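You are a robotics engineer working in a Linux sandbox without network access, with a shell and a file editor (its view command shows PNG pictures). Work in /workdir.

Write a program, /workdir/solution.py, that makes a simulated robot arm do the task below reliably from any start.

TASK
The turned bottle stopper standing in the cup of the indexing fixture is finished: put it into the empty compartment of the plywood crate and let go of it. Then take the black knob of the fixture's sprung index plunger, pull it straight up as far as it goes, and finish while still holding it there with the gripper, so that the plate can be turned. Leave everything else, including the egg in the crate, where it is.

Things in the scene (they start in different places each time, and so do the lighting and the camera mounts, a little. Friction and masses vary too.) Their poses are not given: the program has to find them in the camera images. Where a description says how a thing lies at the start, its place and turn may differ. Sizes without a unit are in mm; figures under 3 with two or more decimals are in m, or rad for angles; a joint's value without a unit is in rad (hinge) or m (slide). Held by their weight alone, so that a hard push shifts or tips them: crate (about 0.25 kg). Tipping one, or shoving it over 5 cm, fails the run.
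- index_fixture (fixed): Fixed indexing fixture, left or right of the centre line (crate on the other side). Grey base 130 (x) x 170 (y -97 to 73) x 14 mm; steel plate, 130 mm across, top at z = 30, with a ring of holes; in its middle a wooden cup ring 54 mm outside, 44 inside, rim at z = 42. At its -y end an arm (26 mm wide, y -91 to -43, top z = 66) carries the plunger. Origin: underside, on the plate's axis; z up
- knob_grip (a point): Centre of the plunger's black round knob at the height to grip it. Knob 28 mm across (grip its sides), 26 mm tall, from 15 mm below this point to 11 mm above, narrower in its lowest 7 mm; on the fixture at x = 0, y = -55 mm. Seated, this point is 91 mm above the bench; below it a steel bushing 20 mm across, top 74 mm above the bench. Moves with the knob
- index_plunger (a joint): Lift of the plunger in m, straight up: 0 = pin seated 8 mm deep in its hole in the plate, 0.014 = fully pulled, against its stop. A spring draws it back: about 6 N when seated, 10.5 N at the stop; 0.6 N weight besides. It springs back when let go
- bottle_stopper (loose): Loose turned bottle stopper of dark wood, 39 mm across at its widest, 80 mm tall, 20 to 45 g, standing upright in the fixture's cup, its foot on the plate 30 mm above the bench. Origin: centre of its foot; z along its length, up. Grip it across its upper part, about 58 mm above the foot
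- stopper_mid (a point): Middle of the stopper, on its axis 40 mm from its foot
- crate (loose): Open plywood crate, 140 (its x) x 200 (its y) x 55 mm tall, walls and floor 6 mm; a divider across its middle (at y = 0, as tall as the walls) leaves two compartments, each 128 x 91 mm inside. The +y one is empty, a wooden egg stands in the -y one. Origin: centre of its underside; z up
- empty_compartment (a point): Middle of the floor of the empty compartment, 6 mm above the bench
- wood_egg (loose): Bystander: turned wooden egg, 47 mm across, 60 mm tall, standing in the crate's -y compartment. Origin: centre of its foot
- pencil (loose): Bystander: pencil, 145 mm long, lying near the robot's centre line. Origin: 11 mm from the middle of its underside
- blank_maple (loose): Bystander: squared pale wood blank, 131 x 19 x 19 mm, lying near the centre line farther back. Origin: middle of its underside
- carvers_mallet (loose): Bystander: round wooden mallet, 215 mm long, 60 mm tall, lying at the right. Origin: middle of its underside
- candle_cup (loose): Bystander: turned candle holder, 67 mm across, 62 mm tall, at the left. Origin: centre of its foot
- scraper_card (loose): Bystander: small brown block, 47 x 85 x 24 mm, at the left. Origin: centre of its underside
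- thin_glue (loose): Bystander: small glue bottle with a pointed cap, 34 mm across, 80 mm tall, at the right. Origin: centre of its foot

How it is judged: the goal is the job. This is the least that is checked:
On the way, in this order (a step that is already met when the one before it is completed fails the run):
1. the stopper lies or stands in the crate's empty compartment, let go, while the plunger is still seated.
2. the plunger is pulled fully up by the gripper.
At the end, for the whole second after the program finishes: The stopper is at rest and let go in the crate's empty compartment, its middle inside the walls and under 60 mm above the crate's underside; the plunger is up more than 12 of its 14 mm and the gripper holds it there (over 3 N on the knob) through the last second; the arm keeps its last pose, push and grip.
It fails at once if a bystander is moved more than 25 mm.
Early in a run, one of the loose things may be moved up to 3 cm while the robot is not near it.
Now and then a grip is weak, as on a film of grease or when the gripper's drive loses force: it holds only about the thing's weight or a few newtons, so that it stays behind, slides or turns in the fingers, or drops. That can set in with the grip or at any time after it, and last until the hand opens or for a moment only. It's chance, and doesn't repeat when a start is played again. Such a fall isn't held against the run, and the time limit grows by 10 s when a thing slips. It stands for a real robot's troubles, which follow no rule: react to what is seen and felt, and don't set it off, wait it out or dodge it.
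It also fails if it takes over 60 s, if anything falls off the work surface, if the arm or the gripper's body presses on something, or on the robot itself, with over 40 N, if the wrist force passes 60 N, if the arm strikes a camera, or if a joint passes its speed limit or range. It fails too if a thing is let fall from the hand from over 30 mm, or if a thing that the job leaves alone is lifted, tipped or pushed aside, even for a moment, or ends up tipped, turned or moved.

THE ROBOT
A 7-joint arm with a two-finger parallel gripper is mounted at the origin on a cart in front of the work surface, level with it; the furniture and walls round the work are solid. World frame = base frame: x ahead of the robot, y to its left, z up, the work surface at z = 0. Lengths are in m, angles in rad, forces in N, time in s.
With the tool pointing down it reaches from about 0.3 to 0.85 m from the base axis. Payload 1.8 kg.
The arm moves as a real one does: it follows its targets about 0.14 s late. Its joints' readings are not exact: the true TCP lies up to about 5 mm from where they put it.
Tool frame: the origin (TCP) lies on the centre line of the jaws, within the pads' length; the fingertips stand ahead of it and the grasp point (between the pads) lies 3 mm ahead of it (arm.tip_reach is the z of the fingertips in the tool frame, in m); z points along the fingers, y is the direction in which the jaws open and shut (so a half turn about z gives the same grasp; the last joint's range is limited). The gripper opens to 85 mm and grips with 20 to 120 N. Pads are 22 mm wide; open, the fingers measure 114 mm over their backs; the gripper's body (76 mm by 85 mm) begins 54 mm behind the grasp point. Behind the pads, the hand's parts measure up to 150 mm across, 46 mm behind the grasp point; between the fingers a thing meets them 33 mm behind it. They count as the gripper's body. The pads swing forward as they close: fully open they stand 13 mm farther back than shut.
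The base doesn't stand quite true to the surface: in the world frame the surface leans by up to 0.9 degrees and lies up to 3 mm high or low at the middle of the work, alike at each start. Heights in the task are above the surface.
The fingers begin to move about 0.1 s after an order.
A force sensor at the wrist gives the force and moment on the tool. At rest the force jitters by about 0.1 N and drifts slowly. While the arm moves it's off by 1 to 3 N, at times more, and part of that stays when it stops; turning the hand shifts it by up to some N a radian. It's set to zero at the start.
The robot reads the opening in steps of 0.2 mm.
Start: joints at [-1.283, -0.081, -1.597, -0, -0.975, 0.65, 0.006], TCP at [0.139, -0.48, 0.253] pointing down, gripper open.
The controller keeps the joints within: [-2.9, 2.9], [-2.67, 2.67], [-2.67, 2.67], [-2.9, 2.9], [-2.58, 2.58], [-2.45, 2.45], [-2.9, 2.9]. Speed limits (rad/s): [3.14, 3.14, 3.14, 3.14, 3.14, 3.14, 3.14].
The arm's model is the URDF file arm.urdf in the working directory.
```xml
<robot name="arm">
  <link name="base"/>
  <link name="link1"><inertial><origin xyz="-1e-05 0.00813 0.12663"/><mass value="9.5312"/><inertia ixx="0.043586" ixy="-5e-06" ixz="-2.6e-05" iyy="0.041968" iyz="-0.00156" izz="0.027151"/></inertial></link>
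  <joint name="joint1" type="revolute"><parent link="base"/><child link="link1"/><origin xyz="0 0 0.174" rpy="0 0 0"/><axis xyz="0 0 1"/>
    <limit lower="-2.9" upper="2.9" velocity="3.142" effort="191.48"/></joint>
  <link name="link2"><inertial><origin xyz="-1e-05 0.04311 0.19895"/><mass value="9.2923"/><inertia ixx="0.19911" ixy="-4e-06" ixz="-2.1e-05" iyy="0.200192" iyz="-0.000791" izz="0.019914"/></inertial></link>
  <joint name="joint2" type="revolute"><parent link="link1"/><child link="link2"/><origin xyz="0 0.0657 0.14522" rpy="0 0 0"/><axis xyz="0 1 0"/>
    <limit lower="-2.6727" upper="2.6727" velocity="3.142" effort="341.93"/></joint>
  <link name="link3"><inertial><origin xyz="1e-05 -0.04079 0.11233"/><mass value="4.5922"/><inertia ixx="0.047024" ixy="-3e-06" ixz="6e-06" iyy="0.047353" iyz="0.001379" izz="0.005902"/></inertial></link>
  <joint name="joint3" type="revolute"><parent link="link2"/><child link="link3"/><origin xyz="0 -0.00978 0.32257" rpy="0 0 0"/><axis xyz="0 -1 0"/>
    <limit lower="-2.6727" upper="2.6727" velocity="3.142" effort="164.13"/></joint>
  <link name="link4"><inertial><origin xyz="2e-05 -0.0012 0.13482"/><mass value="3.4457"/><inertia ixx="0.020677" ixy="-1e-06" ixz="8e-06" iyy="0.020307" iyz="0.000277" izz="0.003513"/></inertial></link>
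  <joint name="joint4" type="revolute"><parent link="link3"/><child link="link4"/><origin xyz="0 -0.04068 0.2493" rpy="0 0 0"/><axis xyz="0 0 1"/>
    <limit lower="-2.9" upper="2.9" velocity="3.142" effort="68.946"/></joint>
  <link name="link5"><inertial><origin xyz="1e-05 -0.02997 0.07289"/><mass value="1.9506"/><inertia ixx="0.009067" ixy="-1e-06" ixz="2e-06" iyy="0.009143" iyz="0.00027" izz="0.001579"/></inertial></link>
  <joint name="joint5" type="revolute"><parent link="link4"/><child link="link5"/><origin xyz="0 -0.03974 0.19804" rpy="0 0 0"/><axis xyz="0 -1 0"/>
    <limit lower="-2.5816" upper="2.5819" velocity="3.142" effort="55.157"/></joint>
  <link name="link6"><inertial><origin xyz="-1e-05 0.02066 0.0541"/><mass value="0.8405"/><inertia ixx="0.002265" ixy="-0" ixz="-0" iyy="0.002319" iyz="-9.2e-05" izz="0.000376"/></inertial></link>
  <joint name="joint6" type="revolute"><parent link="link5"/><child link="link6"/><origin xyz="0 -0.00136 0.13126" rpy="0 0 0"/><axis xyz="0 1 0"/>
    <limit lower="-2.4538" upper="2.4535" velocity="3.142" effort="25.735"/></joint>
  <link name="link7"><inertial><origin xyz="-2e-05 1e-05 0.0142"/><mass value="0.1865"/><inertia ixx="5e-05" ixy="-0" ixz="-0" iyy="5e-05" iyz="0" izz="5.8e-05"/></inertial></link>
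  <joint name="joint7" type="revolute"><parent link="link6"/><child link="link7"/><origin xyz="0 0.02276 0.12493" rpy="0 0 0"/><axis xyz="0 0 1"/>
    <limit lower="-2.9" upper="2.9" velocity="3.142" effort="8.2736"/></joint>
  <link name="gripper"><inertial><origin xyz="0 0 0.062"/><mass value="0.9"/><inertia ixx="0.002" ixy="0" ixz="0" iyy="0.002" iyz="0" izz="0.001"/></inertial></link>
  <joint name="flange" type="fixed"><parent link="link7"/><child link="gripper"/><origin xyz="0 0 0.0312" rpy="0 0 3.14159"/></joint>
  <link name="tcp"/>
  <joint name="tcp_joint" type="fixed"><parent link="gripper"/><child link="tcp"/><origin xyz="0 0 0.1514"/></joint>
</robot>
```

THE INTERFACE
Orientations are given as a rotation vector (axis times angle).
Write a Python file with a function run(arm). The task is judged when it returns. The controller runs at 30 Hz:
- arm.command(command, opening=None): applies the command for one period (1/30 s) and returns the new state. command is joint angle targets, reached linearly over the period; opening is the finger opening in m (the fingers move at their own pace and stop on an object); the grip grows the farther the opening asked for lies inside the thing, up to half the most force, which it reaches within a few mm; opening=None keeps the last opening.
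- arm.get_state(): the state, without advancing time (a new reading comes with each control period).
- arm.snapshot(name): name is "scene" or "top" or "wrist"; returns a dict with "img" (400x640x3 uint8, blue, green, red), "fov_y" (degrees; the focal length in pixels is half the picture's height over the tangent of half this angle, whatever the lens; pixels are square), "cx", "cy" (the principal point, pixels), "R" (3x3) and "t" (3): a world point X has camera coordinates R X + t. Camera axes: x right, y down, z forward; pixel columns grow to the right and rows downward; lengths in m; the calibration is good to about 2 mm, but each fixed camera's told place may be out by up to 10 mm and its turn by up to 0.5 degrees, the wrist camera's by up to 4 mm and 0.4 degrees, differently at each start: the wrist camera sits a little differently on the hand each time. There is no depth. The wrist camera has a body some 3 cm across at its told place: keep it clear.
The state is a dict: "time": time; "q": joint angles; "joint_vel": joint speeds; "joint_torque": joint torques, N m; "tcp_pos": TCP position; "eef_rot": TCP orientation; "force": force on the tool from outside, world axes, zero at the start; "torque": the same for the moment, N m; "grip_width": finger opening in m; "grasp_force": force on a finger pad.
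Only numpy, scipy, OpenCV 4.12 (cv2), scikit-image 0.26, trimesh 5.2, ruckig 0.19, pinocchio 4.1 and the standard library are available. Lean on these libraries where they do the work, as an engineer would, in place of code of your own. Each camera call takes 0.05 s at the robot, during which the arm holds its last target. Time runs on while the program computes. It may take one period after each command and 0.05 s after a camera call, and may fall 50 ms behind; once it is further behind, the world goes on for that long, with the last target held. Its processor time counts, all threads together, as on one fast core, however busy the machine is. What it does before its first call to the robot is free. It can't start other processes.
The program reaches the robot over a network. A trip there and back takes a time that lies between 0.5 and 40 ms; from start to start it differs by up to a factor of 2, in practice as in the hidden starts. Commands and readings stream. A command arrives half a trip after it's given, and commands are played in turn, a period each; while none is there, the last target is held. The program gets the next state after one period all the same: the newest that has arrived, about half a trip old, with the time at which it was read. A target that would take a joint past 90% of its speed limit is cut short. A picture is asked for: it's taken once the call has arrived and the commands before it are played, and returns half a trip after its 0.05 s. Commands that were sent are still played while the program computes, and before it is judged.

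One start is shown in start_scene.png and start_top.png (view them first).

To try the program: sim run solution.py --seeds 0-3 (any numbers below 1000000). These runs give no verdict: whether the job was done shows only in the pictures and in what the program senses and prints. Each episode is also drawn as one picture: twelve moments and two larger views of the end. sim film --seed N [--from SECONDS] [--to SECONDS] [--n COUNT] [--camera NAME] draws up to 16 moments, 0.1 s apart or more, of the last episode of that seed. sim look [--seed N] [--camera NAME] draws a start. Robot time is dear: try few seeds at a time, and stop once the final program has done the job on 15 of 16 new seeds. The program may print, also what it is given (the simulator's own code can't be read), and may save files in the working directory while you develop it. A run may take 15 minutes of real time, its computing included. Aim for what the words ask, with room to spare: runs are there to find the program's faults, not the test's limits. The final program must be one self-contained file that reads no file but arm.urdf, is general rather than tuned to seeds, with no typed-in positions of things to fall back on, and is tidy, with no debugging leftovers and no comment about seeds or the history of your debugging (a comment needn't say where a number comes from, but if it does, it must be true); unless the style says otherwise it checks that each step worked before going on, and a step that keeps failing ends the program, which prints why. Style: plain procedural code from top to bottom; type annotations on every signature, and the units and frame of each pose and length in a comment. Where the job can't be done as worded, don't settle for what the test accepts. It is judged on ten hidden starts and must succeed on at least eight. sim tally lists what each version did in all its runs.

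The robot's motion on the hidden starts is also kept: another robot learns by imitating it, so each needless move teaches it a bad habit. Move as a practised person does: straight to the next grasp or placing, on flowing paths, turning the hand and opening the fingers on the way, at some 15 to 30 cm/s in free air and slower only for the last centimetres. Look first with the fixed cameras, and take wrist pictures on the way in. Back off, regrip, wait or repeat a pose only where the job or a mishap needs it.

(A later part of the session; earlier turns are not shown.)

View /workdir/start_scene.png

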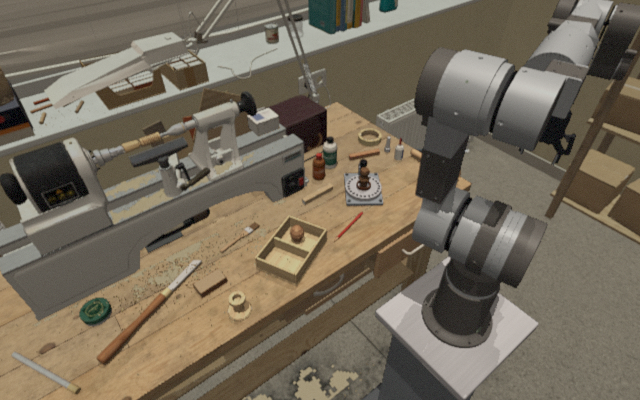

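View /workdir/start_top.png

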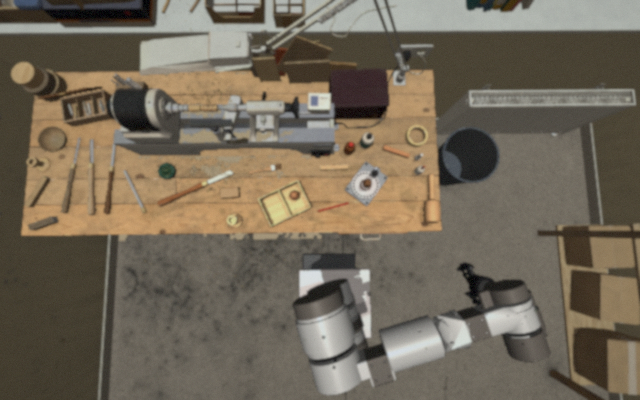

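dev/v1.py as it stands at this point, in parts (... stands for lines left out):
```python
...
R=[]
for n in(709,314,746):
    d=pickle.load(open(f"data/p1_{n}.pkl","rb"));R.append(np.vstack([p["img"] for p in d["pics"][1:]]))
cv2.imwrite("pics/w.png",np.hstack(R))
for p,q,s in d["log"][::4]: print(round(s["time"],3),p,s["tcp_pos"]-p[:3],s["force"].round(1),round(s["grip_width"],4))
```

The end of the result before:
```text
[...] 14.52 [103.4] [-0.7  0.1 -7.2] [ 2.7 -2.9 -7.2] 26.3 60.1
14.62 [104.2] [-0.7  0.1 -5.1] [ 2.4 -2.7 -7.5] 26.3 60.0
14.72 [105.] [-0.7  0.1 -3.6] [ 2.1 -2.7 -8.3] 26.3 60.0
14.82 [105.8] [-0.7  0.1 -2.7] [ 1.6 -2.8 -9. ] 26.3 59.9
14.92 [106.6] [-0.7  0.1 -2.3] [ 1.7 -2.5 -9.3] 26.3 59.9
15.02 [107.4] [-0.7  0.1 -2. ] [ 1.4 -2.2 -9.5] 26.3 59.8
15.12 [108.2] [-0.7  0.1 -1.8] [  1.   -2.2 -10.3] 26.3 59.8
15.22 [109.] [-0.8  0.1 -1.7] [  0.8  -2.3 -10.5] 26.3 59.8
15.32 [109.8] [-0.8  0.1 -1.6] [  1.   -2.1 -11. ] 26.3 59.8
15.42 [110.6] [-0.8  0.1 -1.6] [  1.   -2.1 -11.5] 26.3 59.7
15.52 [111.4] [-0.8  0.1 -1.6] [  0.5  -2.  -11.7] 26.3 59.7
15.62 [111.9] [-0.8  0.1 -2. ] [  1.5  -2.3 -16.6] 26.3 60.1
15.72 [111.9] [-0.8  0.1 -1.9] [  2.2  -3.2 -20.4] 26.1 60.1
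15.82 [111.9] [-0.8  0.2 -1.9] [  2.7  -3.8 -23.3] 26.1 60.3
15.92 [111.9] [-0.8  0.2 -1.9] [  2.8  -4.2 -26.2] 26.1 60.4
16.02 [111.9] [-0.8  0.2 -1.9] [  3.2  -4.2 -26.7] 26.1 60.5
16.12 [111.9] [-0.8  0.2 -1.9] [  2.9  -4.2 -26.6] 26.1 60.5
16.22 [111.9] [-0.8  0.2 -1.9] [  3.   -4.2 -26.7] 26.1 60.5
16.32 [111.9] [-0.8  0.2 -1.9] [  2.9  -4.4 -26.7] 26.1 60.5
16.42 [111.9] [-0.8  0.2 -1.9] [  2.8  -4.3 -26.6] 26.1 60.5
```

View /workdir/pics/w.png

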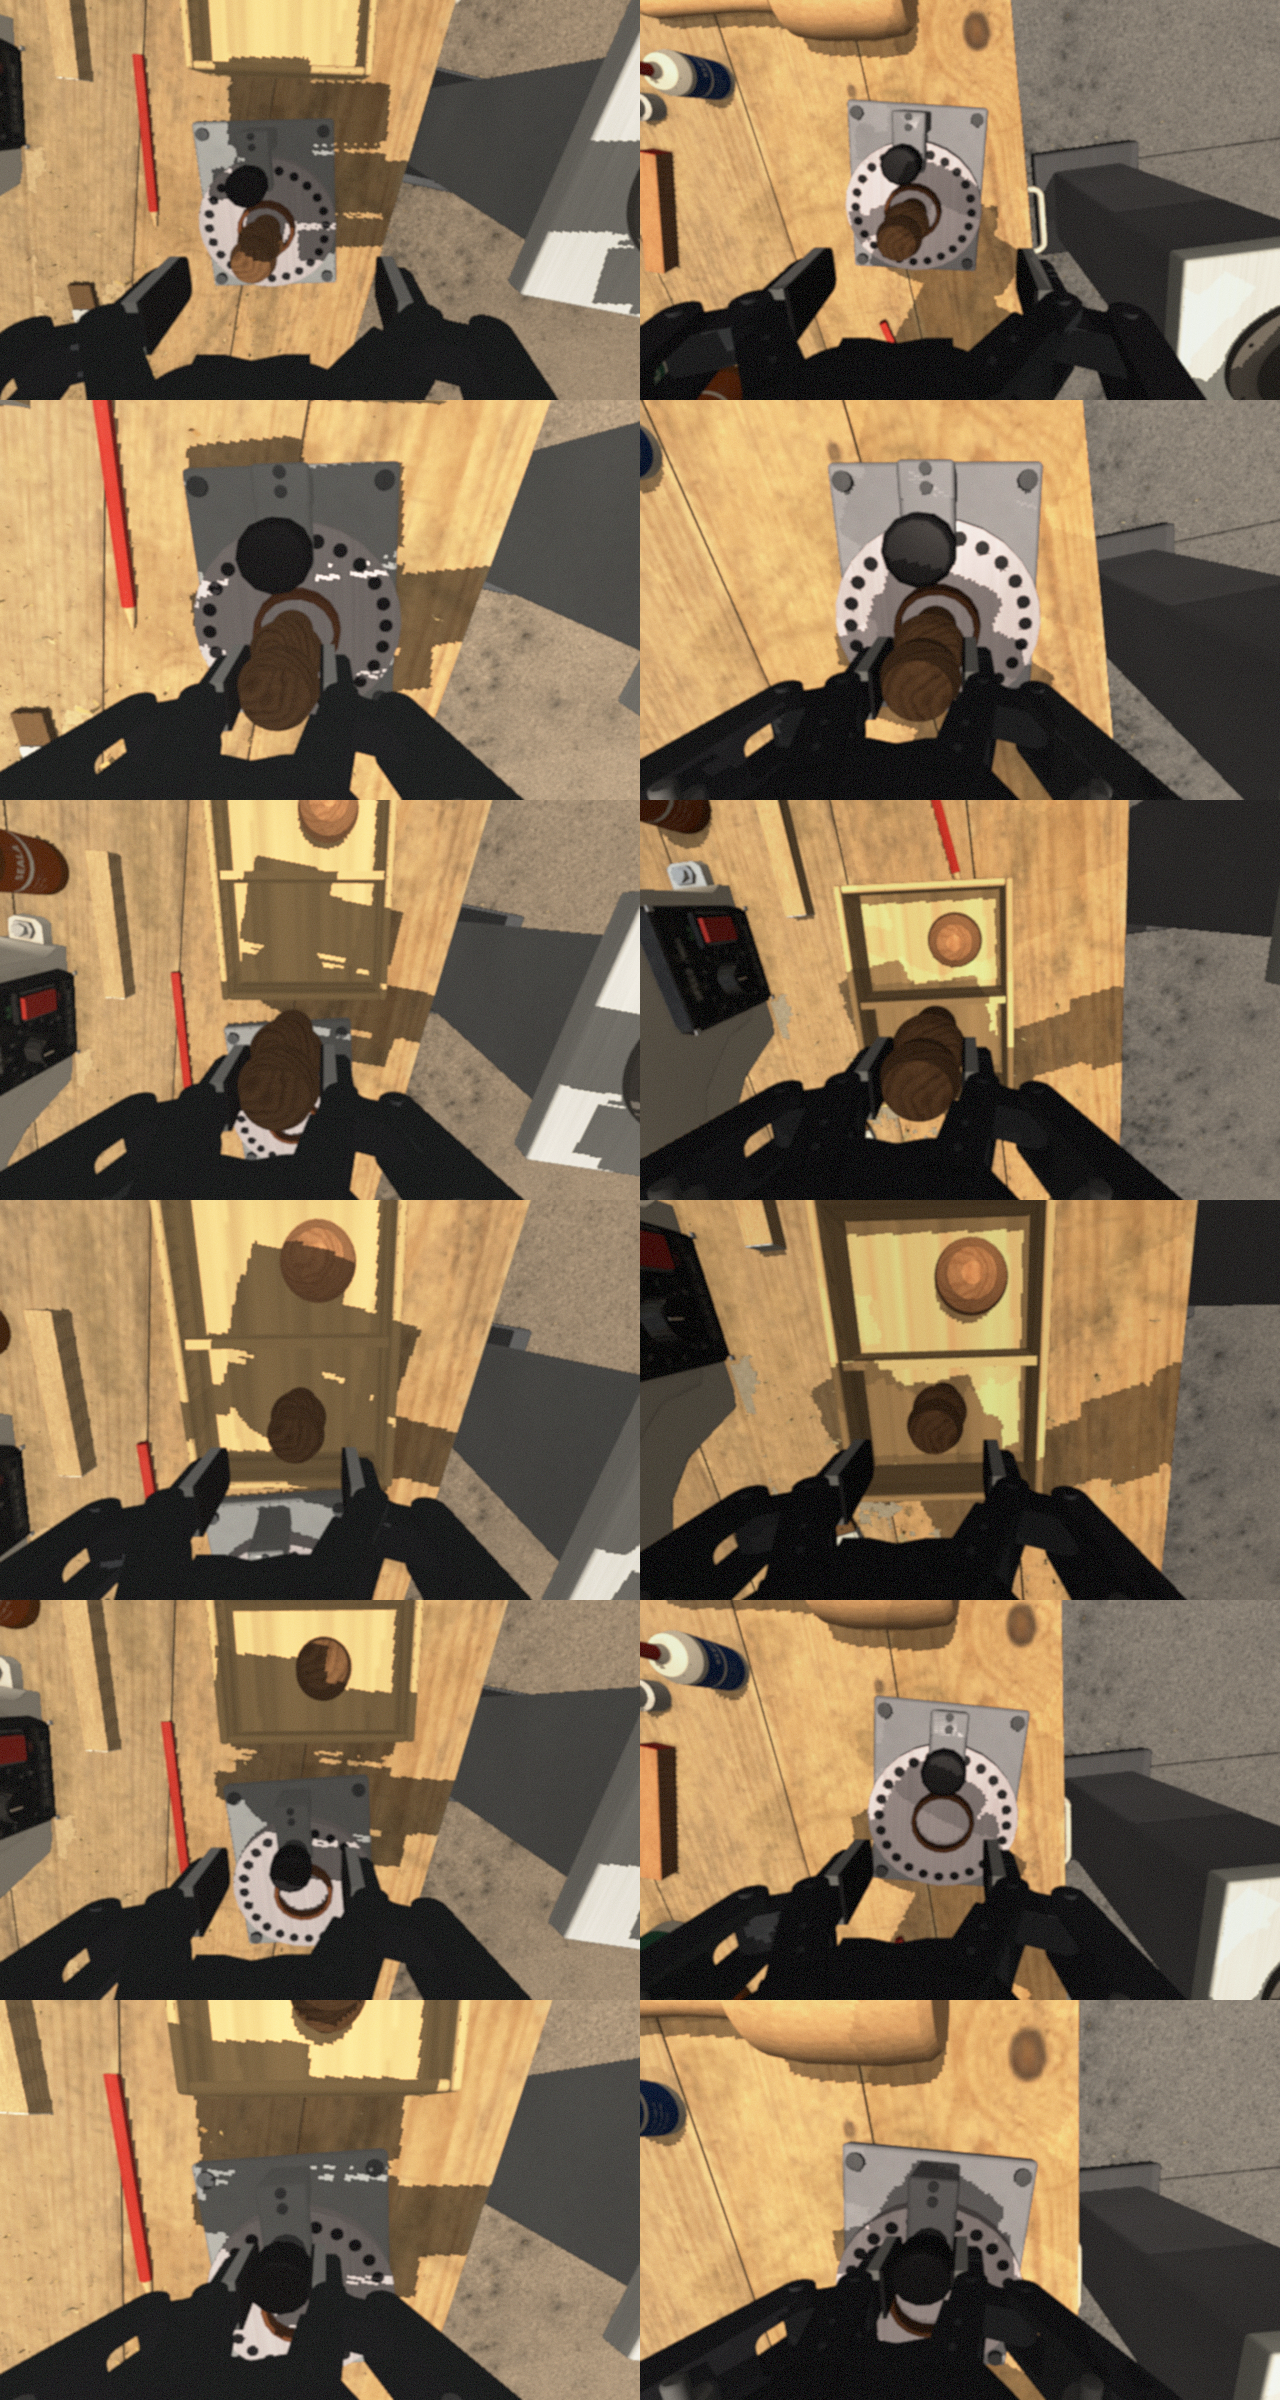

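```bash
cd /workdir; cat > solution.py <<'E'
"""Put the bottle stopper into the crate's empty compartment, then pull and hold the index plunger.

Units are m, rad, N and s; picture positions are in pixels. Frames:
  world    the robot's base frame: x ahead, y left, z up
  tool     origin at the TCP, z along the fingers, y along the jaws' travel
  fixture, crate   as in the task: origin on the underside, z up
A "pose" is [x, y, z, yaw] in the world frame. The hand always points down; its yaw is the
heading of the tool's x axis. A "view" is a snapshot. A stopper's "lie" is a 2 x 3 array:
the centre of its foot (m) and the unit vector from there to its head.
"""
from dataclasses import dataclass, field
from typing import Any, Callable

import cv2
import numpy as np
import pinocchio as pin
from ruckig import InputParameter, OutputParameter, Result, Ruckig, Synchronization
from scipy.optimize import least_squares, minimize
from scipy.spatial.transform import Rotation

View = dict[str, Any]
UP = np.array([0.0, 0.0, 1.0])  # world frame

# Fixture frame, m.
BASE_HALF = (0.065, 0.085)
BASE_CENTRE = np.array([0.0, -0.012, 0.0])
PLATE_TOP = 0.030
HOLE_RING_RADIUS = 0.055
HOLE_PITCH = np.pi / 12  # rad
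CUP_RADIUS, CUP_RIM = 0.0245, 0.042  # middle of the cup's wall, and its height
KNOB = np.array([0.0, -0.055, 0.091])
PLUNGER_STROKE = 0.014

# Crate frame, m.
CRATE_HALF = (0.070, 0.100)
CRATE_RIM = 0.055
WALL = 0.006
COMPARTMENT = np.array([0.0, 0.0485, 0.006])  # middle of the empty compartment's floor
COMPARTMENT_HALF = (0.064, 0.0455)

# Stopper, m along its axis from the foot. The outline's rows are (station, radius).
STOPPER_OUTLINE = np.array([[0.000, 0.0110], [0.018, 0.0115], [0.026, 0.0190], [0.033, 0.0190],
                            [0.045, 0.0140], [0.062, 0.0175], [0.076, 0.0135]])
STOPPER_COLLAR, STOPPER_MID, STOPPER_HEAD = 0.030, 0.040, 0.058

# Hand, tool frame, m.
GRASP_POINT = 0.003
PAD_HALF_WIDTH = 0.011
PAD_SWING = 0.013  # how far the open pads stand behind the shut ones
OPENING = 0.060  # for taking hold and letting go
NARROW_OPENING = 0.050  # the same where the walls are close
EMPTY_WIDTH = 0.015  # fingers closer than this hold nothing
WRIST_RANGE = 2.75  # rad, the usable part of the last joint's range

# TCP heights above the bench, m.
CARRY_HEIGHT = 0.185  # the stopper's foot clears the knob
TRAVEL_HEIGHT = 0.160  # the empty fingers clear everything they pass over
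SEARCH_HEIGHT = 0.300

PERIOD = 1 / 30  # s
SPEED, VERTICAL_SPEED, TOUCH_SPEED, PULL_SPEED, CREEP_SPEED = 0.28, 0.22, 0.025, 0.04, 0.007  # m/s
TURN_SPEED = 1.3  # rad/s
TOUCH_FORCE = 6.0  # N, felt as contact while lowering
FIRM_GRIP = 20.0  # N on a pad
STOP_FORCE = 15.5  # N, clearly more than the plunger's spring and weight
MAX_FORCE = 45.0  # N at the wrist, ends the program
ATTEMPTS = 4


class Failure(Exception):
    """The job can't go on; the message says why."""


@dataclass
class Rig:
    """The arm, its planner, and what has been learnt about the wrist camera."""
    arm: Any
    model: pin.Model
    data: pin.Data
    state: dict[str, Any]  # the newest reading
    q: np.ndarray  # rad, the last joint targets
    planner: Ruckig  # plans the hand's pose
    plan_in: InputParameter
    plan_out: OutputParameter
    wrist_bend: float  # rad, joint 5 + joint 6, kept as at the start to use up the spare joint
    opening: float | None = None  # m, as ordered
    camera_shift: np.ndarray = field(default_factory=lambda: np.zeros(3))  # m, tool frame, true - told
    bench_redness: float = 0.0  # log(red / green) of the bench in the wrist camera


# ---------------------------------------------------------------- geometry

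def to_world(pose: np.ndarray, points: np.ndarray) -> np.ndarray:
    """Points (m) in the frame of a thing at `pose`, put into the world frame."""
    return points @ pin.rpy.rpyToMatrix(0.0, 0.0, pose[3]).T + pose[:3]


def to_local(pose: np.ndarray, points: np.ndarray) -> np.ndarray:
    """World points (m), put into the frame of a thing at `pose`."""
    return (points - pose[:3]) @ pin.rpy.rpyToMatrix(0.0, 0.0, pose[3])


def grid(half_x: float, half_y: float, cell: float, z: float = 0.0) -> np.ndarray:
    """Level grid of points (m) centred on the z axis; x grows by row and y by column."""
    x, y = (np.arange(-round(half / cell), round(half / cell) + 1) * cell for half in (half_x, half_y))
    return np.stack(np.broadcast_arrays(x[:, None], y[None, :], z), axis=-1)


def outside_box(points: np.ndarray, half: tuple[float, float]) -> np.ndarray:
    """How far (m) points lie outside a centred rectangle in x and y; negative inside it."""
    return np.maximum(abs(points[..., 0]) - half[0], abs(points[..., 1]) - half[1])


def stopper_rings(lie: np.ndarray) -> np.ndarray:
    """Rings of points (m) on the stopper's surface, in the frame its lie is given in."""
    across = np.linalg.svd(lie[1:])[2][1:]
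    angles = np.linspace(0, 2 * np.pi, 16, endpoint=False)
    circle = np.c_[np.cos(angles), np.sin(angles)] @ across
    return lie[0] + STOPPER_OUTLINE[:, :1, None] * lie[1] + STOPPER_OUTLINE[:, 1:, None] * circle


def along(lie: np.ndarray, station: float) -> np.ndarray:
    """The point (m) on the stopper's axis `station` m from its foot, in the lie's frame."""
    return lie[0] + station * lie[1]


def is_upright(lie: np.ndarray) -> bool:
    """Whether the stopper's axis is nearer to the frame's z axis than to lying across it."""
    return abs(lie[1, 2]) > 0.75


# ---------------------------------------------------------------- pictures

def project(view: View, points: np.ndarray) -> np.ndarray:
    """Pixel (column, row) of world points (m)."""
    focal = view["img"].shape[0] / 2 / np.tan(np.radians(view["fov_y"]) / 2)
    seen = points @ view["R"].T + view["t"]
    return (focal * seen[..., :2] / seen[..., 2:] + [view["cx"], view["cy"]]).astype(np.float32)


def sample(view: View, points: np.ndarray, image: np.ndarray) -> np.ndarray:
    """Values of an image of the view at a grid of world points (m); zero beyond its edges."""
    return cv2.remap(image, project(view, points), None, cv2.INTER_LINEAR)


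def log_colours(view: View, points: np.ndarray) -> np.ndarray:
    """Log blue, green and red at a grid of world points (m): shadows cancel in their differences."""
    return np.log(sample(view, points, view["img"]).astype(np.float32) + 8)


def mean_under(image: np.ndarray, plus: np.ndarray, minus: np.ndarray) -> np.ndarray:
    """At every place in the image, its mean under one mask less its mean under another."""
    kernel = plus / plus.sum() - minus / minus.sum()
    return cv2.filter2D(image.astype(np.float32), -1, kernel.astype(np.float32))


def best_pose(points: np.ndarray, yaws: np.ndarray, scores: np.ndarray) -> tuple[np.ndarray, float]:
    """The best pose, and its score, out of one score map over a world grid (m) per yaw (rad)."""
    turn, row, column = np.unravel_index(scores.argmax(), scores.shape)
    return np.r_[points[row, column, :2], 0.0, yaws[turn]], float(scores.max())


def work_area(z: float) -> np.ndarray:
    """World grid (m) over the arm's reach in front of it, about as fine as the top camera's pixels."""
    return grid(0.28, 0.50, 0.004, z) + [0.52, 0.0, 0.0]


def spot_fixture(top: View) -> np.ndarray:
    """Rough pose of the fixture from the top camera: a grey rectangle on wood, knob at one end."""
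    area = work_area(0.02)
    colours = log_colours(top, area)
    grey = np.clip(colours[..., 0] - colours[..., 2], -0.5, -0.1) / 0.4
    yaws = np.radians(np.arange(-90, 90, 5))
    scores = []
    for yaw in yaws:
        edge = outside_box(to_local(np.r_[0, 0, 0, yaw], grid(0.128, 0.128, 0.004)), BASE_HALF)
        scores.append(mean_under(grey, (edge < 0) & (edge > -0.03), (edge > 0) & (edge < 0.02)))
    base, score = best_pose(area, yaws, np.array(scores))
    if score < 0.5:
        raise Failure("the top camera doesn't show the fixture")
    ends = [base, base + [0, 0, 0, np.pi]]
    poses = [np.r_[to_world(end, -BASE_CENTRE), end[3]] for end in ends]
    knob_top = grid(0.006, 0.006, 0.002, 0.008) + KNOB
    return min(poses, key=lambda pose: log_colours(top, to_world(pose, knob_top)).mean())


def spot_crate(top: View, fixture: np.ndarray) -> np.ndarray:
    """Rough pose of the crate from the top camera: straight walls, pale plywood, egg at one end."""
    area = work_area(0.05)
    colours = cv2.GaussianBlur(log_colours(top, area), (0, 0), 0.7)
    wood = colours[..., 2] - colours[..., 0] > 0.25
    wood &= outside_box(to_local(fixture, area) - BASE_CENTRE, BASE_HALF) > 0.01
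    redness = colours[..., 2] - colours[..., 1]
    pale = np.clip((np.median(redness[wood]) - redness) / 0.08, 0, 1) * wood
    slope = np.stack(np.gradient(colours[..., 1]), axis=-1) / 0.05
    yaws = np.radians(np.arange(-90, 90, 5))
    scores = []
    for yaw in yaws:
        local = to_local(np.r_[0, 0, 0, yaw], grid(0.14, 0.14, 0.004))
        edge = outside_box(local, CRATE_HALF)
        across_x, across_y = (np.minimum(abs(slope @ normal), 1) for normal in
                              ([np.cos(yaw), np.sin(yaw)], [-np.sin(yaw), np.cos(yaw)]))
        scores.append(mean_under((across_x - across_y) * wood, *wall_masks(local, 0.007))
                      + 0.5 * mean_under(pale, edge < 0, (edge > 0.005) & (edge < 0.025)))
    crate, score = best_pose(area, yaws, np.array(scores))
    if score < 0.55:
        raise Failure("the top camera doesn't show the crate")
    redness = cv2.GaussianBlur(redness, (0, 0), 2)
    return min([crate, crate + [0, 0, 0, np.pi]], key=lambda pose: redness[
        outside_box(to_local(pose, area) - COMPARTMENT, COMPARTMENT_HALF) < -0.015].max())


def wall_masks(points: np.ndarray, reach: float) -> tuple[np.ndarray, np.ndarray]:
    """Which crate-frame points (m) lie within `reach` of the long walls, and of the cross walls."""
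    x, y = abs(points[..., 0]), abs(points[..., 1])
    side, end = CRATE_HALF[0] - WALL / 2, CRATE_HALF[1] - WALL / 2
    return ((abs(x - side) < reach) & (y < end - reach),
            ((abs(y - end) < reach) | (y < reach)) & (x < side - reach))


def measure_camera_shift(view: View, state: dict[str, Any], tip_reach: float) -> np.ndarray:
    """The wrist camera's true less its told place (m, tool frame), from the open pads' black faces."""
    tip, gap = tip_reach - PAD_SWING, state["grip_width"] / 2
    edges = []  # a point on a pad's edge and the way off the pad's face from it, tool frame
    for side in (-1, 1):
        edges += [[[PAD_HALF_WIDTH, side * gap, tip - back], [1, side / 2, 0]]
                  for back in np.linspace(0.002, 0.025, 12)]
        edges += [[[-PAD_HALF_WIDTH, side * gap, tip - back], [-1, -side / 2, 0]]
                  for back in np.linspace(0.002, 0.020, 8)]
        edges += [[[x, side * gap, tip], [0, -side, 1]] for x in np.linspace(-0.009, 0.009, 12)]
    points, outward = np.array(edges).transpose(1, 0, 2)
    light = np.sqrt(cv2.GaussianBlur(view["img"].astype(np.float32).mean(axis=2), (0, 0), 0.6))
    tool = Rotation.from_rotvec(state["eef_rot"]).as_matrix()
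    shift = np.zeros(3)
    for cell, count in ((0.001, 6), (0.00025, 4)):
        steps = np.arange(-count, count + 1) * cell
        shifts = shift + np.stack(np.meshgrid(steps, steps, steps), axis=-1).reshape(-1, 3)
        on, off = (sample(view, (points + step * outward - shifts[:, None]) @ tool.T + state["tcp_pos"], light)
                   for step in (-0.0006, 0.0006))
        contrast = (off - on).mean(axis=1)
        shift = shifts[contrast.argmax()]
    if contrast.max() < 1.5:
        raise Failure("the wrist camera doesn't show the finger pads")
    return shift


def wrist_view(rig: Rig) -> View:
    """A wrist picture, with the camera's place corrected by its measured shift."""
    view = dict(rig.arm.snapshot("wrist"))
    view["t"] = view["t"] - view["R"] @ Rotation.from_rotvec(rig.state["eef_rot"]).apply(rig.camera_shift)
    return view


def measure_fixture(view: View, guess: np.ndarray) -> np.ndarray | None:
    """Exact pose of the fixture from the plate's ring of holes, or None if too few are seen."""
    patch = to_world(guess, grid(0.1, 0.1, 0.001, PLATE_TOP))
    light = cv2.GaussianBlur(log_colours(view, patch)[..., 1], (0, 0), 0.8)
    spots = cv2.morphologyEx(light, cv2.MORPH_BLACKHAT, cv2.getStructuringElement(cv2.MORPH_ELLIPSE, (11, 11)))
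    _, _, stats, centres = cv2.connectedComponentsWithStats((spots > 0.4).astype(np.uint8))
    hole_sized = (stats[:, 4] > 15) & (stats[:, 4] < 65) & (stats[:, 2:4].max(axis=1) < 11)
    holes = centres[hole_sized, ::-1] * 0.001 - 0.1  # m, in the guessed frame
    middles = grid(0.04, 0.04, 0.002)[..., :2].reshape(-1, 2)
    misses = np.linalg.norm(middles[:, None] - holes, axis=2) - HOLE_RING_RADIUS
    best = np.exp(-(misses / 0.003) ** 2).sum(axis=1).argmax()
    holes = holes[abs(misses[best]) < 0.003]
    if len(holes) < 10:
        return None
    bearings = np.arctan2(*(holes - middles[best]).T[::-1])
    turn = np.angle(np.exp(2j * np.pi * bearings / HOLE_PITCH).sum()) * HOLE_PITCH / (2 * np.pi)
    bearings = np.round((bearings - turn) / HOLE_PITCH) * HOLE_PITCH
    ring = np.c_[np.cos(bearings), np.sin(bearings), 0 * bearings] * HOLE_RING_RADIUS + PLATE_TOP * UP
    pixels = project(view, to_world(guess, np.c_[holes, ring[:, 2]]))
    start = np.r_[to_world(guess, np.r_[middles[best], 0.0]), guess[3] + turn]
    fit = least_squares(lambda step: (project(view, to_world(start + step, ring)) - pixels).ravel(),
                        np.zeros(4), jac="3-point", loss="soft_l1", f_scale=0.5)
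    if np.median(abs(fit.fun)) > 0.6:
        return None
    # The holes give the yaw only up to their pitch: the knob, the darkest thing there, settles it.
    knob_top = grid(0.009, 0.009, 0.002, 0.008) + KNOB
    poses = [start + fit.x + [0, 0, 0, notch * HOLE_PITCH] for notch in (-1, 0, 1)]
    return min(poses, key=lambda pose: sample(view, to_world(pose, knob_top), view["img"]).mean())


def measure_crate(view: View, guess: np.ndarray) -> np.ndarray | None:
    """Exact pose of the crate from its rim, paler than the walls beside it, or None if not seen."""
    cell, reach = 0.002, 25  # m, and cells searched either way
    local = grid(0.10 + reach * cell, 0.12 + reach * cell, cell, CRATE_RIM)
    patch = to_world(guess, local)
    light = cv2.GaussianBlur(log_colours(view, patch)[..., 1], (0, 0), 0.5)
    seen = cv2.erode((light > np.log(45)).astype(np.uint8), np.ones((7, 7), np.uint8))
    ridges = [seen * sum(np.clip((light - np.roll(light, step, axis)) / 0.06, -1, 1) for step in (-3, 3))
              for axis in (0, 1)]
    turns = np.radians(np.arange(-14, 15, 2))
    scores = []
    for turn in turns:
        masks = wall_masks(to_local(np.r_[0, 0, 0, turn], grid(0.10, 0.12, cell)), 0.002)
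        scores.append(sum(cv2.matchTemplate(ridge, (mask / mask.sum()).astype(np.float32), cv2.TM_CCORR)
                          for ridge, mask in zip(ridges, masks)))
    centres = to_world(guess, grid(reach * cell, reach * cell, cell))
    crate, score = best_pose(centres, guess[3] + turns, np.array(scores))
    return crate + [0, 0, guess[2], 0] if score > 0.9 else None


def measure_bench_redness(view: View, fixture: np.ndarray) -> float:
    """Log(red / green) of the bare bench round the fixture in this light."""
    colours = log_colours(view, to_world(fixture, grid(0.14, 0.16, 0.004))).reshape(-1, 3)
    wood = colours[colours[:, 2] - colours[:, 0] > 0.5]
    return float(np.median(wood[:, 2] - wood[:, 1]))


def dark_wood(rig: Rig, view: View) -> np.ndarray:
    """Per pixel, +1 for wood redder than the bench, -1 for other things, 0 for the black hand."""
    image = cv2.GaussianBlur(view["img"].astype(np.float32), (0, 0), 1.0)
    green, red = image[..., 1] + 8, image[..., 2] + 8
    return np.clip((np.log(red / green) - rig.bench_redness - 0.045) / 0.03, -1, 1) * (red > 42)


def silhouette(view: View, lie: np.ndarray) -> tuple[tuple[slice, slice], np.ndarray]:
    """The window of the picture that holds a stopper with this world lie, and its mask there."""
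    rings = project(view, stopper_rings(lie))
    size = view["img"].shape[1::-1]
    low = np.clip(rings.min(axis=(0, 1)) - 1, 0, np.subtract(size, 1)).astype(int)
    high = np.clip(rings.max(axis=(0, 1)) + 2, low + 1, size).astype(int)
    mask = np.zeros((high - low)[::-1], np.uint8)
    corners = np.round((rings - low) * 16).astype(np.int32)
    for ring in range(len(corners) - 1):
        cv2.fillConvexPoly(mask, cv2.convexHull(corners[ring:ring + 2].reshape(-1, 2)), 1, shift=4)
    return np.s_[low[1]:high[1], low[0]:high[0]], mask


def fit_stopper(sights: list[tuple[View, np.ndarray]], lie_of: Callable[[np.ndarray], np.ndarray],
                steps: list[float]) -> tuple[np.ndarray, float]:
    """Fit the stopper's outline to pictures and their dark_wood maps.

    `lie_of` turns unknowns, zero at first and of about the size of `steps`, into a world lie.
    Returns the lie, and the share of its outline in the last picture that is dark wood.
    """
    def misfit(unknowns: np.ndarray) -> float:
        total = 0.0
        for view, wood in sights:
            window, mask = silhouette(view, lie_of(unknowns * steps))
            total -= float((wood[window] * mask).sum())
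        return total

    count = len(steps)
    fit = minimize(misfit, np.zeros(count), method="Nelder-Mead", options={
        "initial_simplex": np.vstack([np.zeros(count), np.eye(count)]),
        "xatol": 0.05, "fatol": np.inf, "maxfev": 12 * count ** 2})
    lie = lie_of(fit.x * steps)
    view, wood = sights[-1]
    window, mask = silhouette(view, lie)
    return lie, float(((wood[window] > 0) * mask).sum() / max(mask.sum(), 1))


def stopper_in_cup(rig: Rig, view: View, fixture: np.ndarray) -> np.ndarray | None:
    """World lie of the stopper if it stands upright in the fixture's cup."""
    lie, share = fit_stopper([(view, dark_wood(rig, view))], lambda offset: np.array(
        [to_world(fixture, np.r_[offset, PLATE_TOP]), UP]), [0.004, 0.004])
    return lie if share > 0.7 and outside_box(to_local(fixture, lie[0]), (0.013, 0.013)) < 0 else None


def stopper_in_hand(rig: Rig, view: View, hand: np.ndarray, held: np.ndarray) -> np.ndarray:
    """Tool-frame lie of the stopper, which may have slid or swung from its lie `held` when gripped."""
    tool = pin.rpy.rpyToMatrix(np.pi, 0.0, hand[3])

    def lie_of(change: np.ndarray) -> np.ndarray:
        moved = Rotation.from_rotvec([0, change[2], 0]).apply(held)
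        return (moved + [[change[0], 0, change[1]], [0, 0, 0]]) @ tool.T + [hand[:3], [0, 0, 0]]

    lie, share = fit_stopper([(view, dark_wood(rig, view))], lie_of, [0.004, 0.008, 0.2])
    return (lie - [hand[:3], [0, 0, 0]]) @ tool if share > 0.6 else held


def compartment_filled(rig: Rig, view: View, crate: np.ndarray) -> bool:
    """Whether a stopper's worth of dark wood shows in the compartment that was empty."""
    cell = 0.002  # m
    inside = grid(COMPARTMENT_HALF[0], COMPARTMENT_HALF[1] - 0.005, cell, 0.03) + COMPARTMENT
    return (sample(view, to_world(crate, inside), dark_wood(rig, view)) > 0).sum() * cell ** 2 > 5e-4  # m^2


# ---------------------------------------------------------------- motion

def start_rig(arm: Any) -> Rig:
    """Load the arm's model and start the planner at the hand's present pose."""
    model = pin.buildModelFromUrdf("arm.urdf")
    state = arm.get_state()
    q = np.array(state["q"])
    tool_x = Rotation.from_rotvec(state["eef_rot"]).apply([1, 0, 0])
    plan_in = InputParameter(4)
    plan_in.current_position = [*state["tcp_pos"], np.arctan2(tool_x[1], tool_x[0])]
    plan_in.max_acceleration = [0.9, 0.9, 0.9, 4.0]  # m/s^2 and rad/s^2
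    plan_in.max_jerk = [6.0, 6.0, 6.0, 25.0]  # m/s^3 and rad/s^3
    # The height runs on its own clock, so that rising, crossing and lowering merge into an arch.
    plan_in.per_dof_synchronization = [Synchronization.Time, Synchronization.Time,
                                       Synchronization.No, Synchronization.Time]
    return Rig(arm, model, model.createData(), state, q, Ruckig(4, PERIOD), plan_in,
               OutputParameter(4), q[4] + q[5])


def planned(rig: Rig) -> np.ndarray:
    """The hand's pose as last ordered."""
    return np.array(rig.plan_in.current_position)


def hand_in_view(view: View, camera: np.ndarray) -> np.ndarray:
    """Unused."""
    raise NotImplementedError


def command_pose(rig: Rig, pose: np.ndarray) -> None:
    """Order the hand to a pose near the last one, for one period."""
    tcp = rig.model.getFrameId("tcp")
    rotation = pin.rpy.rpyToMatrix(np.pi, 0.0, pose[3])
    q = rig.q
    for _ in range(3):
        jacobian = pin.computeFrameJacobian(rig.model, rig.data, q, tcp, pin.LOCAL_WORLD_ALIGNED)
        now = pin.updateFramePlacement(rig.model, rig.data, tcp)
        error = np.r_[pose[:3] - now.translation, pin.log3(rotation @ now.rotation.T),
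                      rig.wrist_bend - q[4] - q[5]]
        q = q + np.linalg.solve(np.vstack([jacobian, [0, 0, 0, 0, 1, 1, 0]]), error)
    if abs(q - rig.q).max() > 2.7 * PERIOD or (abs(q) > rig.model.upperPositionLimit - 0.02).any():
        raise Failure("the next move is beyond the arm's reach")
    rig.q = q
    rig.state = rig.arm.command(q, rig.opening)
    if np.linalg.norm(rig.state["force"]) > MAX_FORCE:
        raise Failure("the hand ran into something")


def move(rig: Rig, goal: np.ndarray, near: float = 0.0, vertical: float = VERTICAL_SPEED,
         until: Callable[[], bool] = lambda: False) -> bool:
    """Head for the pose `goal`, changing height at up to `vertical` m/s.

    Returns True on arrival, or `near` m before it so that the next move flows on from this
    one, and False as soon as `until` holds.
    """
    way = abs(goal[:2] - planned(rig)[:2])
    rig.plan_in.max_velocity = [*(SPEED * np.maximum(way / max(np.hypot(*way), 1e-9), 0.4)), vertical, TURN_SPEED]
    rig.plan_in.target_position = list(goal)
    while np.linalg.norm(goal[:3] - planned(rig)[:3]) >= near:
        result = rig.planner.update(rig.plan_in, rig.plan_out)
        rig.plan_out.pass_to_input(rig.plan_in)
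        command_pose(rig, planned(rig))
        if until():
            return False
        if result == Result.Finished:
            break
    return True


def at_height(pose: np.ndarray, z: float) -> np.ndarray:
    """The same pose at the world height z (m)."""
    return np.r_[pose[:2], z, pose[3]]


def hold(rig: Rig, seconds: float) -> None:
    """Keep the hand where it is."""
    for _ in range(round(seconds / PERIOD)):
        command_pose(rig, planned(rig))


def halt(rig: Rig, z: float) -> None:
    """End a vertical move at once, with the hand's target at the world height z (m)."""
    rig.plan_in.current_position = list(at_height(planned(rig), z))
    rig.plan_in.current_velocity = rig.plan_in.current_acceleration = [0.0] * 4


def lower(rig: Rig, goal: np.ndarray, slow: float = 0.0) -> None:
    """Go down to the pose `goal`, slowly over the last `slow` m, and stop early on any touch."""
    unloaded = rig.state["force"][2]

    def touching() -> bool:
        return rig.state["force"][2] - unloaded > TOUCH_FORCE

    arrived = move(rig, at_height(goal, goal[2] + slow), near=0.001 if slow else 0.0, until=touching)
    if arrived and slow:
        arrived = move(rig, goal, vertical=TOUCH_SPEED, until=touching)
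    if not arrived:
        halt(rig, rig.state["tcp_pos"][2])


def hand_yaw(rig: Rig, place: np.ndarray, jaws: list[float], slack: float) -> float:
    """The hand yaw (rad) for the world point `place` (m) that needs the least turn, keeps the
    last joint in range, and lays the jaws within `slack` rad of one of the world headings `jaws`."""
    now, bearing = planned(rig)[3], np.arctan2(place[1], place[0])
    yaws = bearing + np.linspace(-WRIST_RANGE, WRIST_RANGE, 551)
    askew = abs((yaws[:, None] - jaws) % np.pi - np.pi / 2).min(axis=1)
    yaws = yaws[askew < slack + 0.006]
    return float(yaws[abs(yaws - now).argmin()])


def close_hand(rig: Rig) -> bool:
    """Close the fingers until they stop; True if they have a firm hold of something."""
    rig.opening = 0.0
    hold(rig, 0.2)
    widths = [rig.state["grip_width"]]
    while len(widths) < 30 and (len(widths) < 3 or widths[-3] - widths[-1] > 0.0015):
        hold(rig, PERIOD)
        widths.append(rig.state["grip_width"])
    return widths[-1] > EMPTY_WIDTH and rig.state["grasp_force"] > FIRM_GRIP


def open_hand(rig: Rig, opening: float) -> None:
    """Open the fingers to `opening` m and wait until they are well on their way there."""
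    rig.opening = opening
    for _ in range(30):
        if rig.state["grip_width"] > opening - 0.012 and rig.state["grasp_force"] < 1:
            return
        hold(rig, PERIOD)
    raise Failure("the fingers don't open")


def look_on_arrival(rig: Rig, goal: np.ndarray, measure: Callable[[View, np.ndarray], np.ndarray | None],
                    guess: np.ndarray, name: str) -> tuple[View, np.ndarray]:
    """Measure a thing's pose from its rough pose `guess` while the hand is closing in on the pose
    `goal`; if that picture won't do, look again from there and then from higher up."""
    for rise in (0.0, 0.05, None):
        view = wrist_view(rig)
        pose = measure(view, guess)
        if pose is not None:
            return view, pose
        if rise is not None:
            move(rig, goal + [0, 0, rise, 0])
    raise Failure(f"the wrist camera doesn't show the {name}")


# ---------------------------------------------------------------- the job

def run(arm: Any) -> None:
    pass
E
cat > dev/t1.py <<'E'
import sys;sys.path.insert(0,"/workdir")
import pickle,time,types
from solution import *
np.set_printoptions(precision=3,suppress=True,linewidth=170)
for i in range(8):
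    d=pickle.load(open(f"data/start_{i}.pkl","rb"));t=time.process_time();f=spot_fixture(d["top"]);c=spot_crate(d["top"],f)
    print(f,c,measure_camera_shift(d["wrist"],d["state"],.022)*1e3,time.process_time()-t)
ims=[]
for n,ks,kc in(("p1_709",(1,2,3),(5,6)),("p1_314",(1,2,3),(5,6)),("p1_746",(1,2,3),(5,6)),("p2_615",(1,5),(3,4)),("p2_231",(1,5),(3,4))):
    d=pickle.load(open(f"data/{n}.pkl","rb"));f=spot_fixture(d["top"]);c=spot_crate(d["top"],f);print(n)
    for k in ks:
        v=d["pics"][k];t=time.process_time();p=measure_fixture(v,f);t1=time.process_time()
        if p is None: print(None);continue
        rig=types.SimpleNamespace(bench_redness=measure_bench_redness(v,p));l=stopper_in_cup(rig,v,p)
        print("  ",p*[1e3,1e3,1e3,57.3],round(rig.bench_redness,3),None if l is None else to_local(p,l[0])*1e3,round(t1-t,3),round(time.process_time()-t1,3))
    for k in kc:
        t=time.process_time();q=measure_crate(d["pics"][k],c+np.r_[p[:3]-f[:3],0]);print("  crate",q,c+np.r_[p[:3]-f[:3],0],round(time.process_time()-t,3))
    ims.append(np.hstack([(127+127*dark_wood(rig,d["pics"][k])).astype(np.uint8) for k in (ks[0],*kc)]))
cv2.imwrite("pics/w.png",np.vstack(ims))
E
OMP_NUM_THREADS=1 OPENBLAS_NUM_THREADS=1 python3 dev/t1.py
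```

View /workdir/pics/w.png

```text
[ 0.472  0.209  0.    -0.698] [ 0.532 -0.216  0.     0.262] [ 0.   -1.75  3.25] 0.4120309449999999
[ 0.555 -0.185  0.     0.436] [ 0.476  0.204  0.    -0.087] [-0.5   2.25  2.25] 0.398985261
[ 0.482  0.246  0.    -0.524] [ 0.504 -0.152  0.    -0.436] [ 0.75 -1.    1.25] 0.395115836
[0.441 0.116 0.    0.262] [ 0.464 -0.116  0.     0.175] [-2.25 -0.5   3.5 ] 0.38910306000000006
[ 0.438  0.264  0.    -0.175] [ 0.576 -0.248  0.    -0.349] [-2.5 -0.5 -1.5] 0.3894826450000002
[ 0.43  -0.268  0.    -0.175] [ 0.508  0.108  0.    -0.087] [-5.  -1.5  0. ] 0.3974286280000001
[0.455 0.152 0.    0.087] [ 0.588 -0.22   0.    -0.175] [-1.75 -1.75  5.25] 0.4405994999999998
[ 0.48  -0.096  0.     0.   ] [0.52  0.152 0.    0.349] [-1.75  0.5   3.  ] 0.30003803500000004
p1_709
   [464.384 216.135   5.472 -37.802] 0.233 None 0.013 0.01
   [464.356 216.309   4.825 -37.842] 0.23 [-0.362  0.594 30.   ] 0.01 0.008
   [464.559 216.516   3.969 -37.881] 0.228 [-0.662 -0.296 30.   ] 0.011 0.008
  crate [ 0.532 -0.213  0.004  0.227] [ 0.525 -0.209  0.004  0.262] 0.037
  crate [ 0.532 -0.213  0.004  0.227] [ 0.525 -0.209  0.004  0.262] 0.049
p1_314
   [ 568.749 -194.346    5.294   25.533] 0.263 [-1.269 -0.292 30.   ] 0.014 0.017
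   [ 568.907 -193.791    4.477   25.558] 0.261 [-1.367 -0.129 30.   ] 0.015 0.017
   [ 568.823 -193.412    3.827   25.595] 0.256 [ 0.509 -0.456 30.   ] 0.021 0.016
  crate [ 0.487  0.206  0.004 -0.087] [ 0.49   0.196  0.004 -0.087] 0.063
  crate [ 0.487  0.206  0.004 -0.087] [ 0.49   0.196  0.004 -0.087] 0.063
p1_746
   [475.037 250.037   2.741 -28.099] 0.253 None 0.014 0.014
   [474.734 250.39    2.134 -28.144] 0.251 [ 1.288 -0.118 30.   ] 0.013 0.013
   [474.063 249.627   2.107 -28.118] 0.249 [ 1.5  -1.25 30.  ] 0.014 0.01
  crate [ 0.497 -0.142  0.002 -0.436] [ 0.496 -0.149  0.002 -0.436] 0.053
  crate [ 0.497 -0.142  0.002 -0.436] [ 0.496 -0.149  0.002 -0.436] 0.051
p2_615
   [442.525 129.415   1.116  14.075] 0.231 [-0.789  0.387 30.   ] 0.015 0.012
   [442.914 128.766   1.838  14.036] 0.227 None 0.012 0.015
  crate [ 0.472 -0.104  0.002  0.175] [ 0.466 -0.103  0.002  0.175] 0.053
  crate [ 0.472 -0.104  0.002  0.175] [ 0.466 -0.103  0.002  0.175] 0.052
p2_231
   [ 437.567 -270.024    0.346  -11.347] 0.247 [ 0.9    0.192 30.   ] 0.014 0.014
   [ 437.401 -269.914    0.195  -11.414] 0.248 None 0.015 0.013
  crate [ 0.513  0.121  0.    -0.087] [ 0.515  0.106  0.    -0.087] 0.045
  crate [ 0.513  0.121  0.    -0.087] [ 0.515  0.106  0.    -0.087] 0.044
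```

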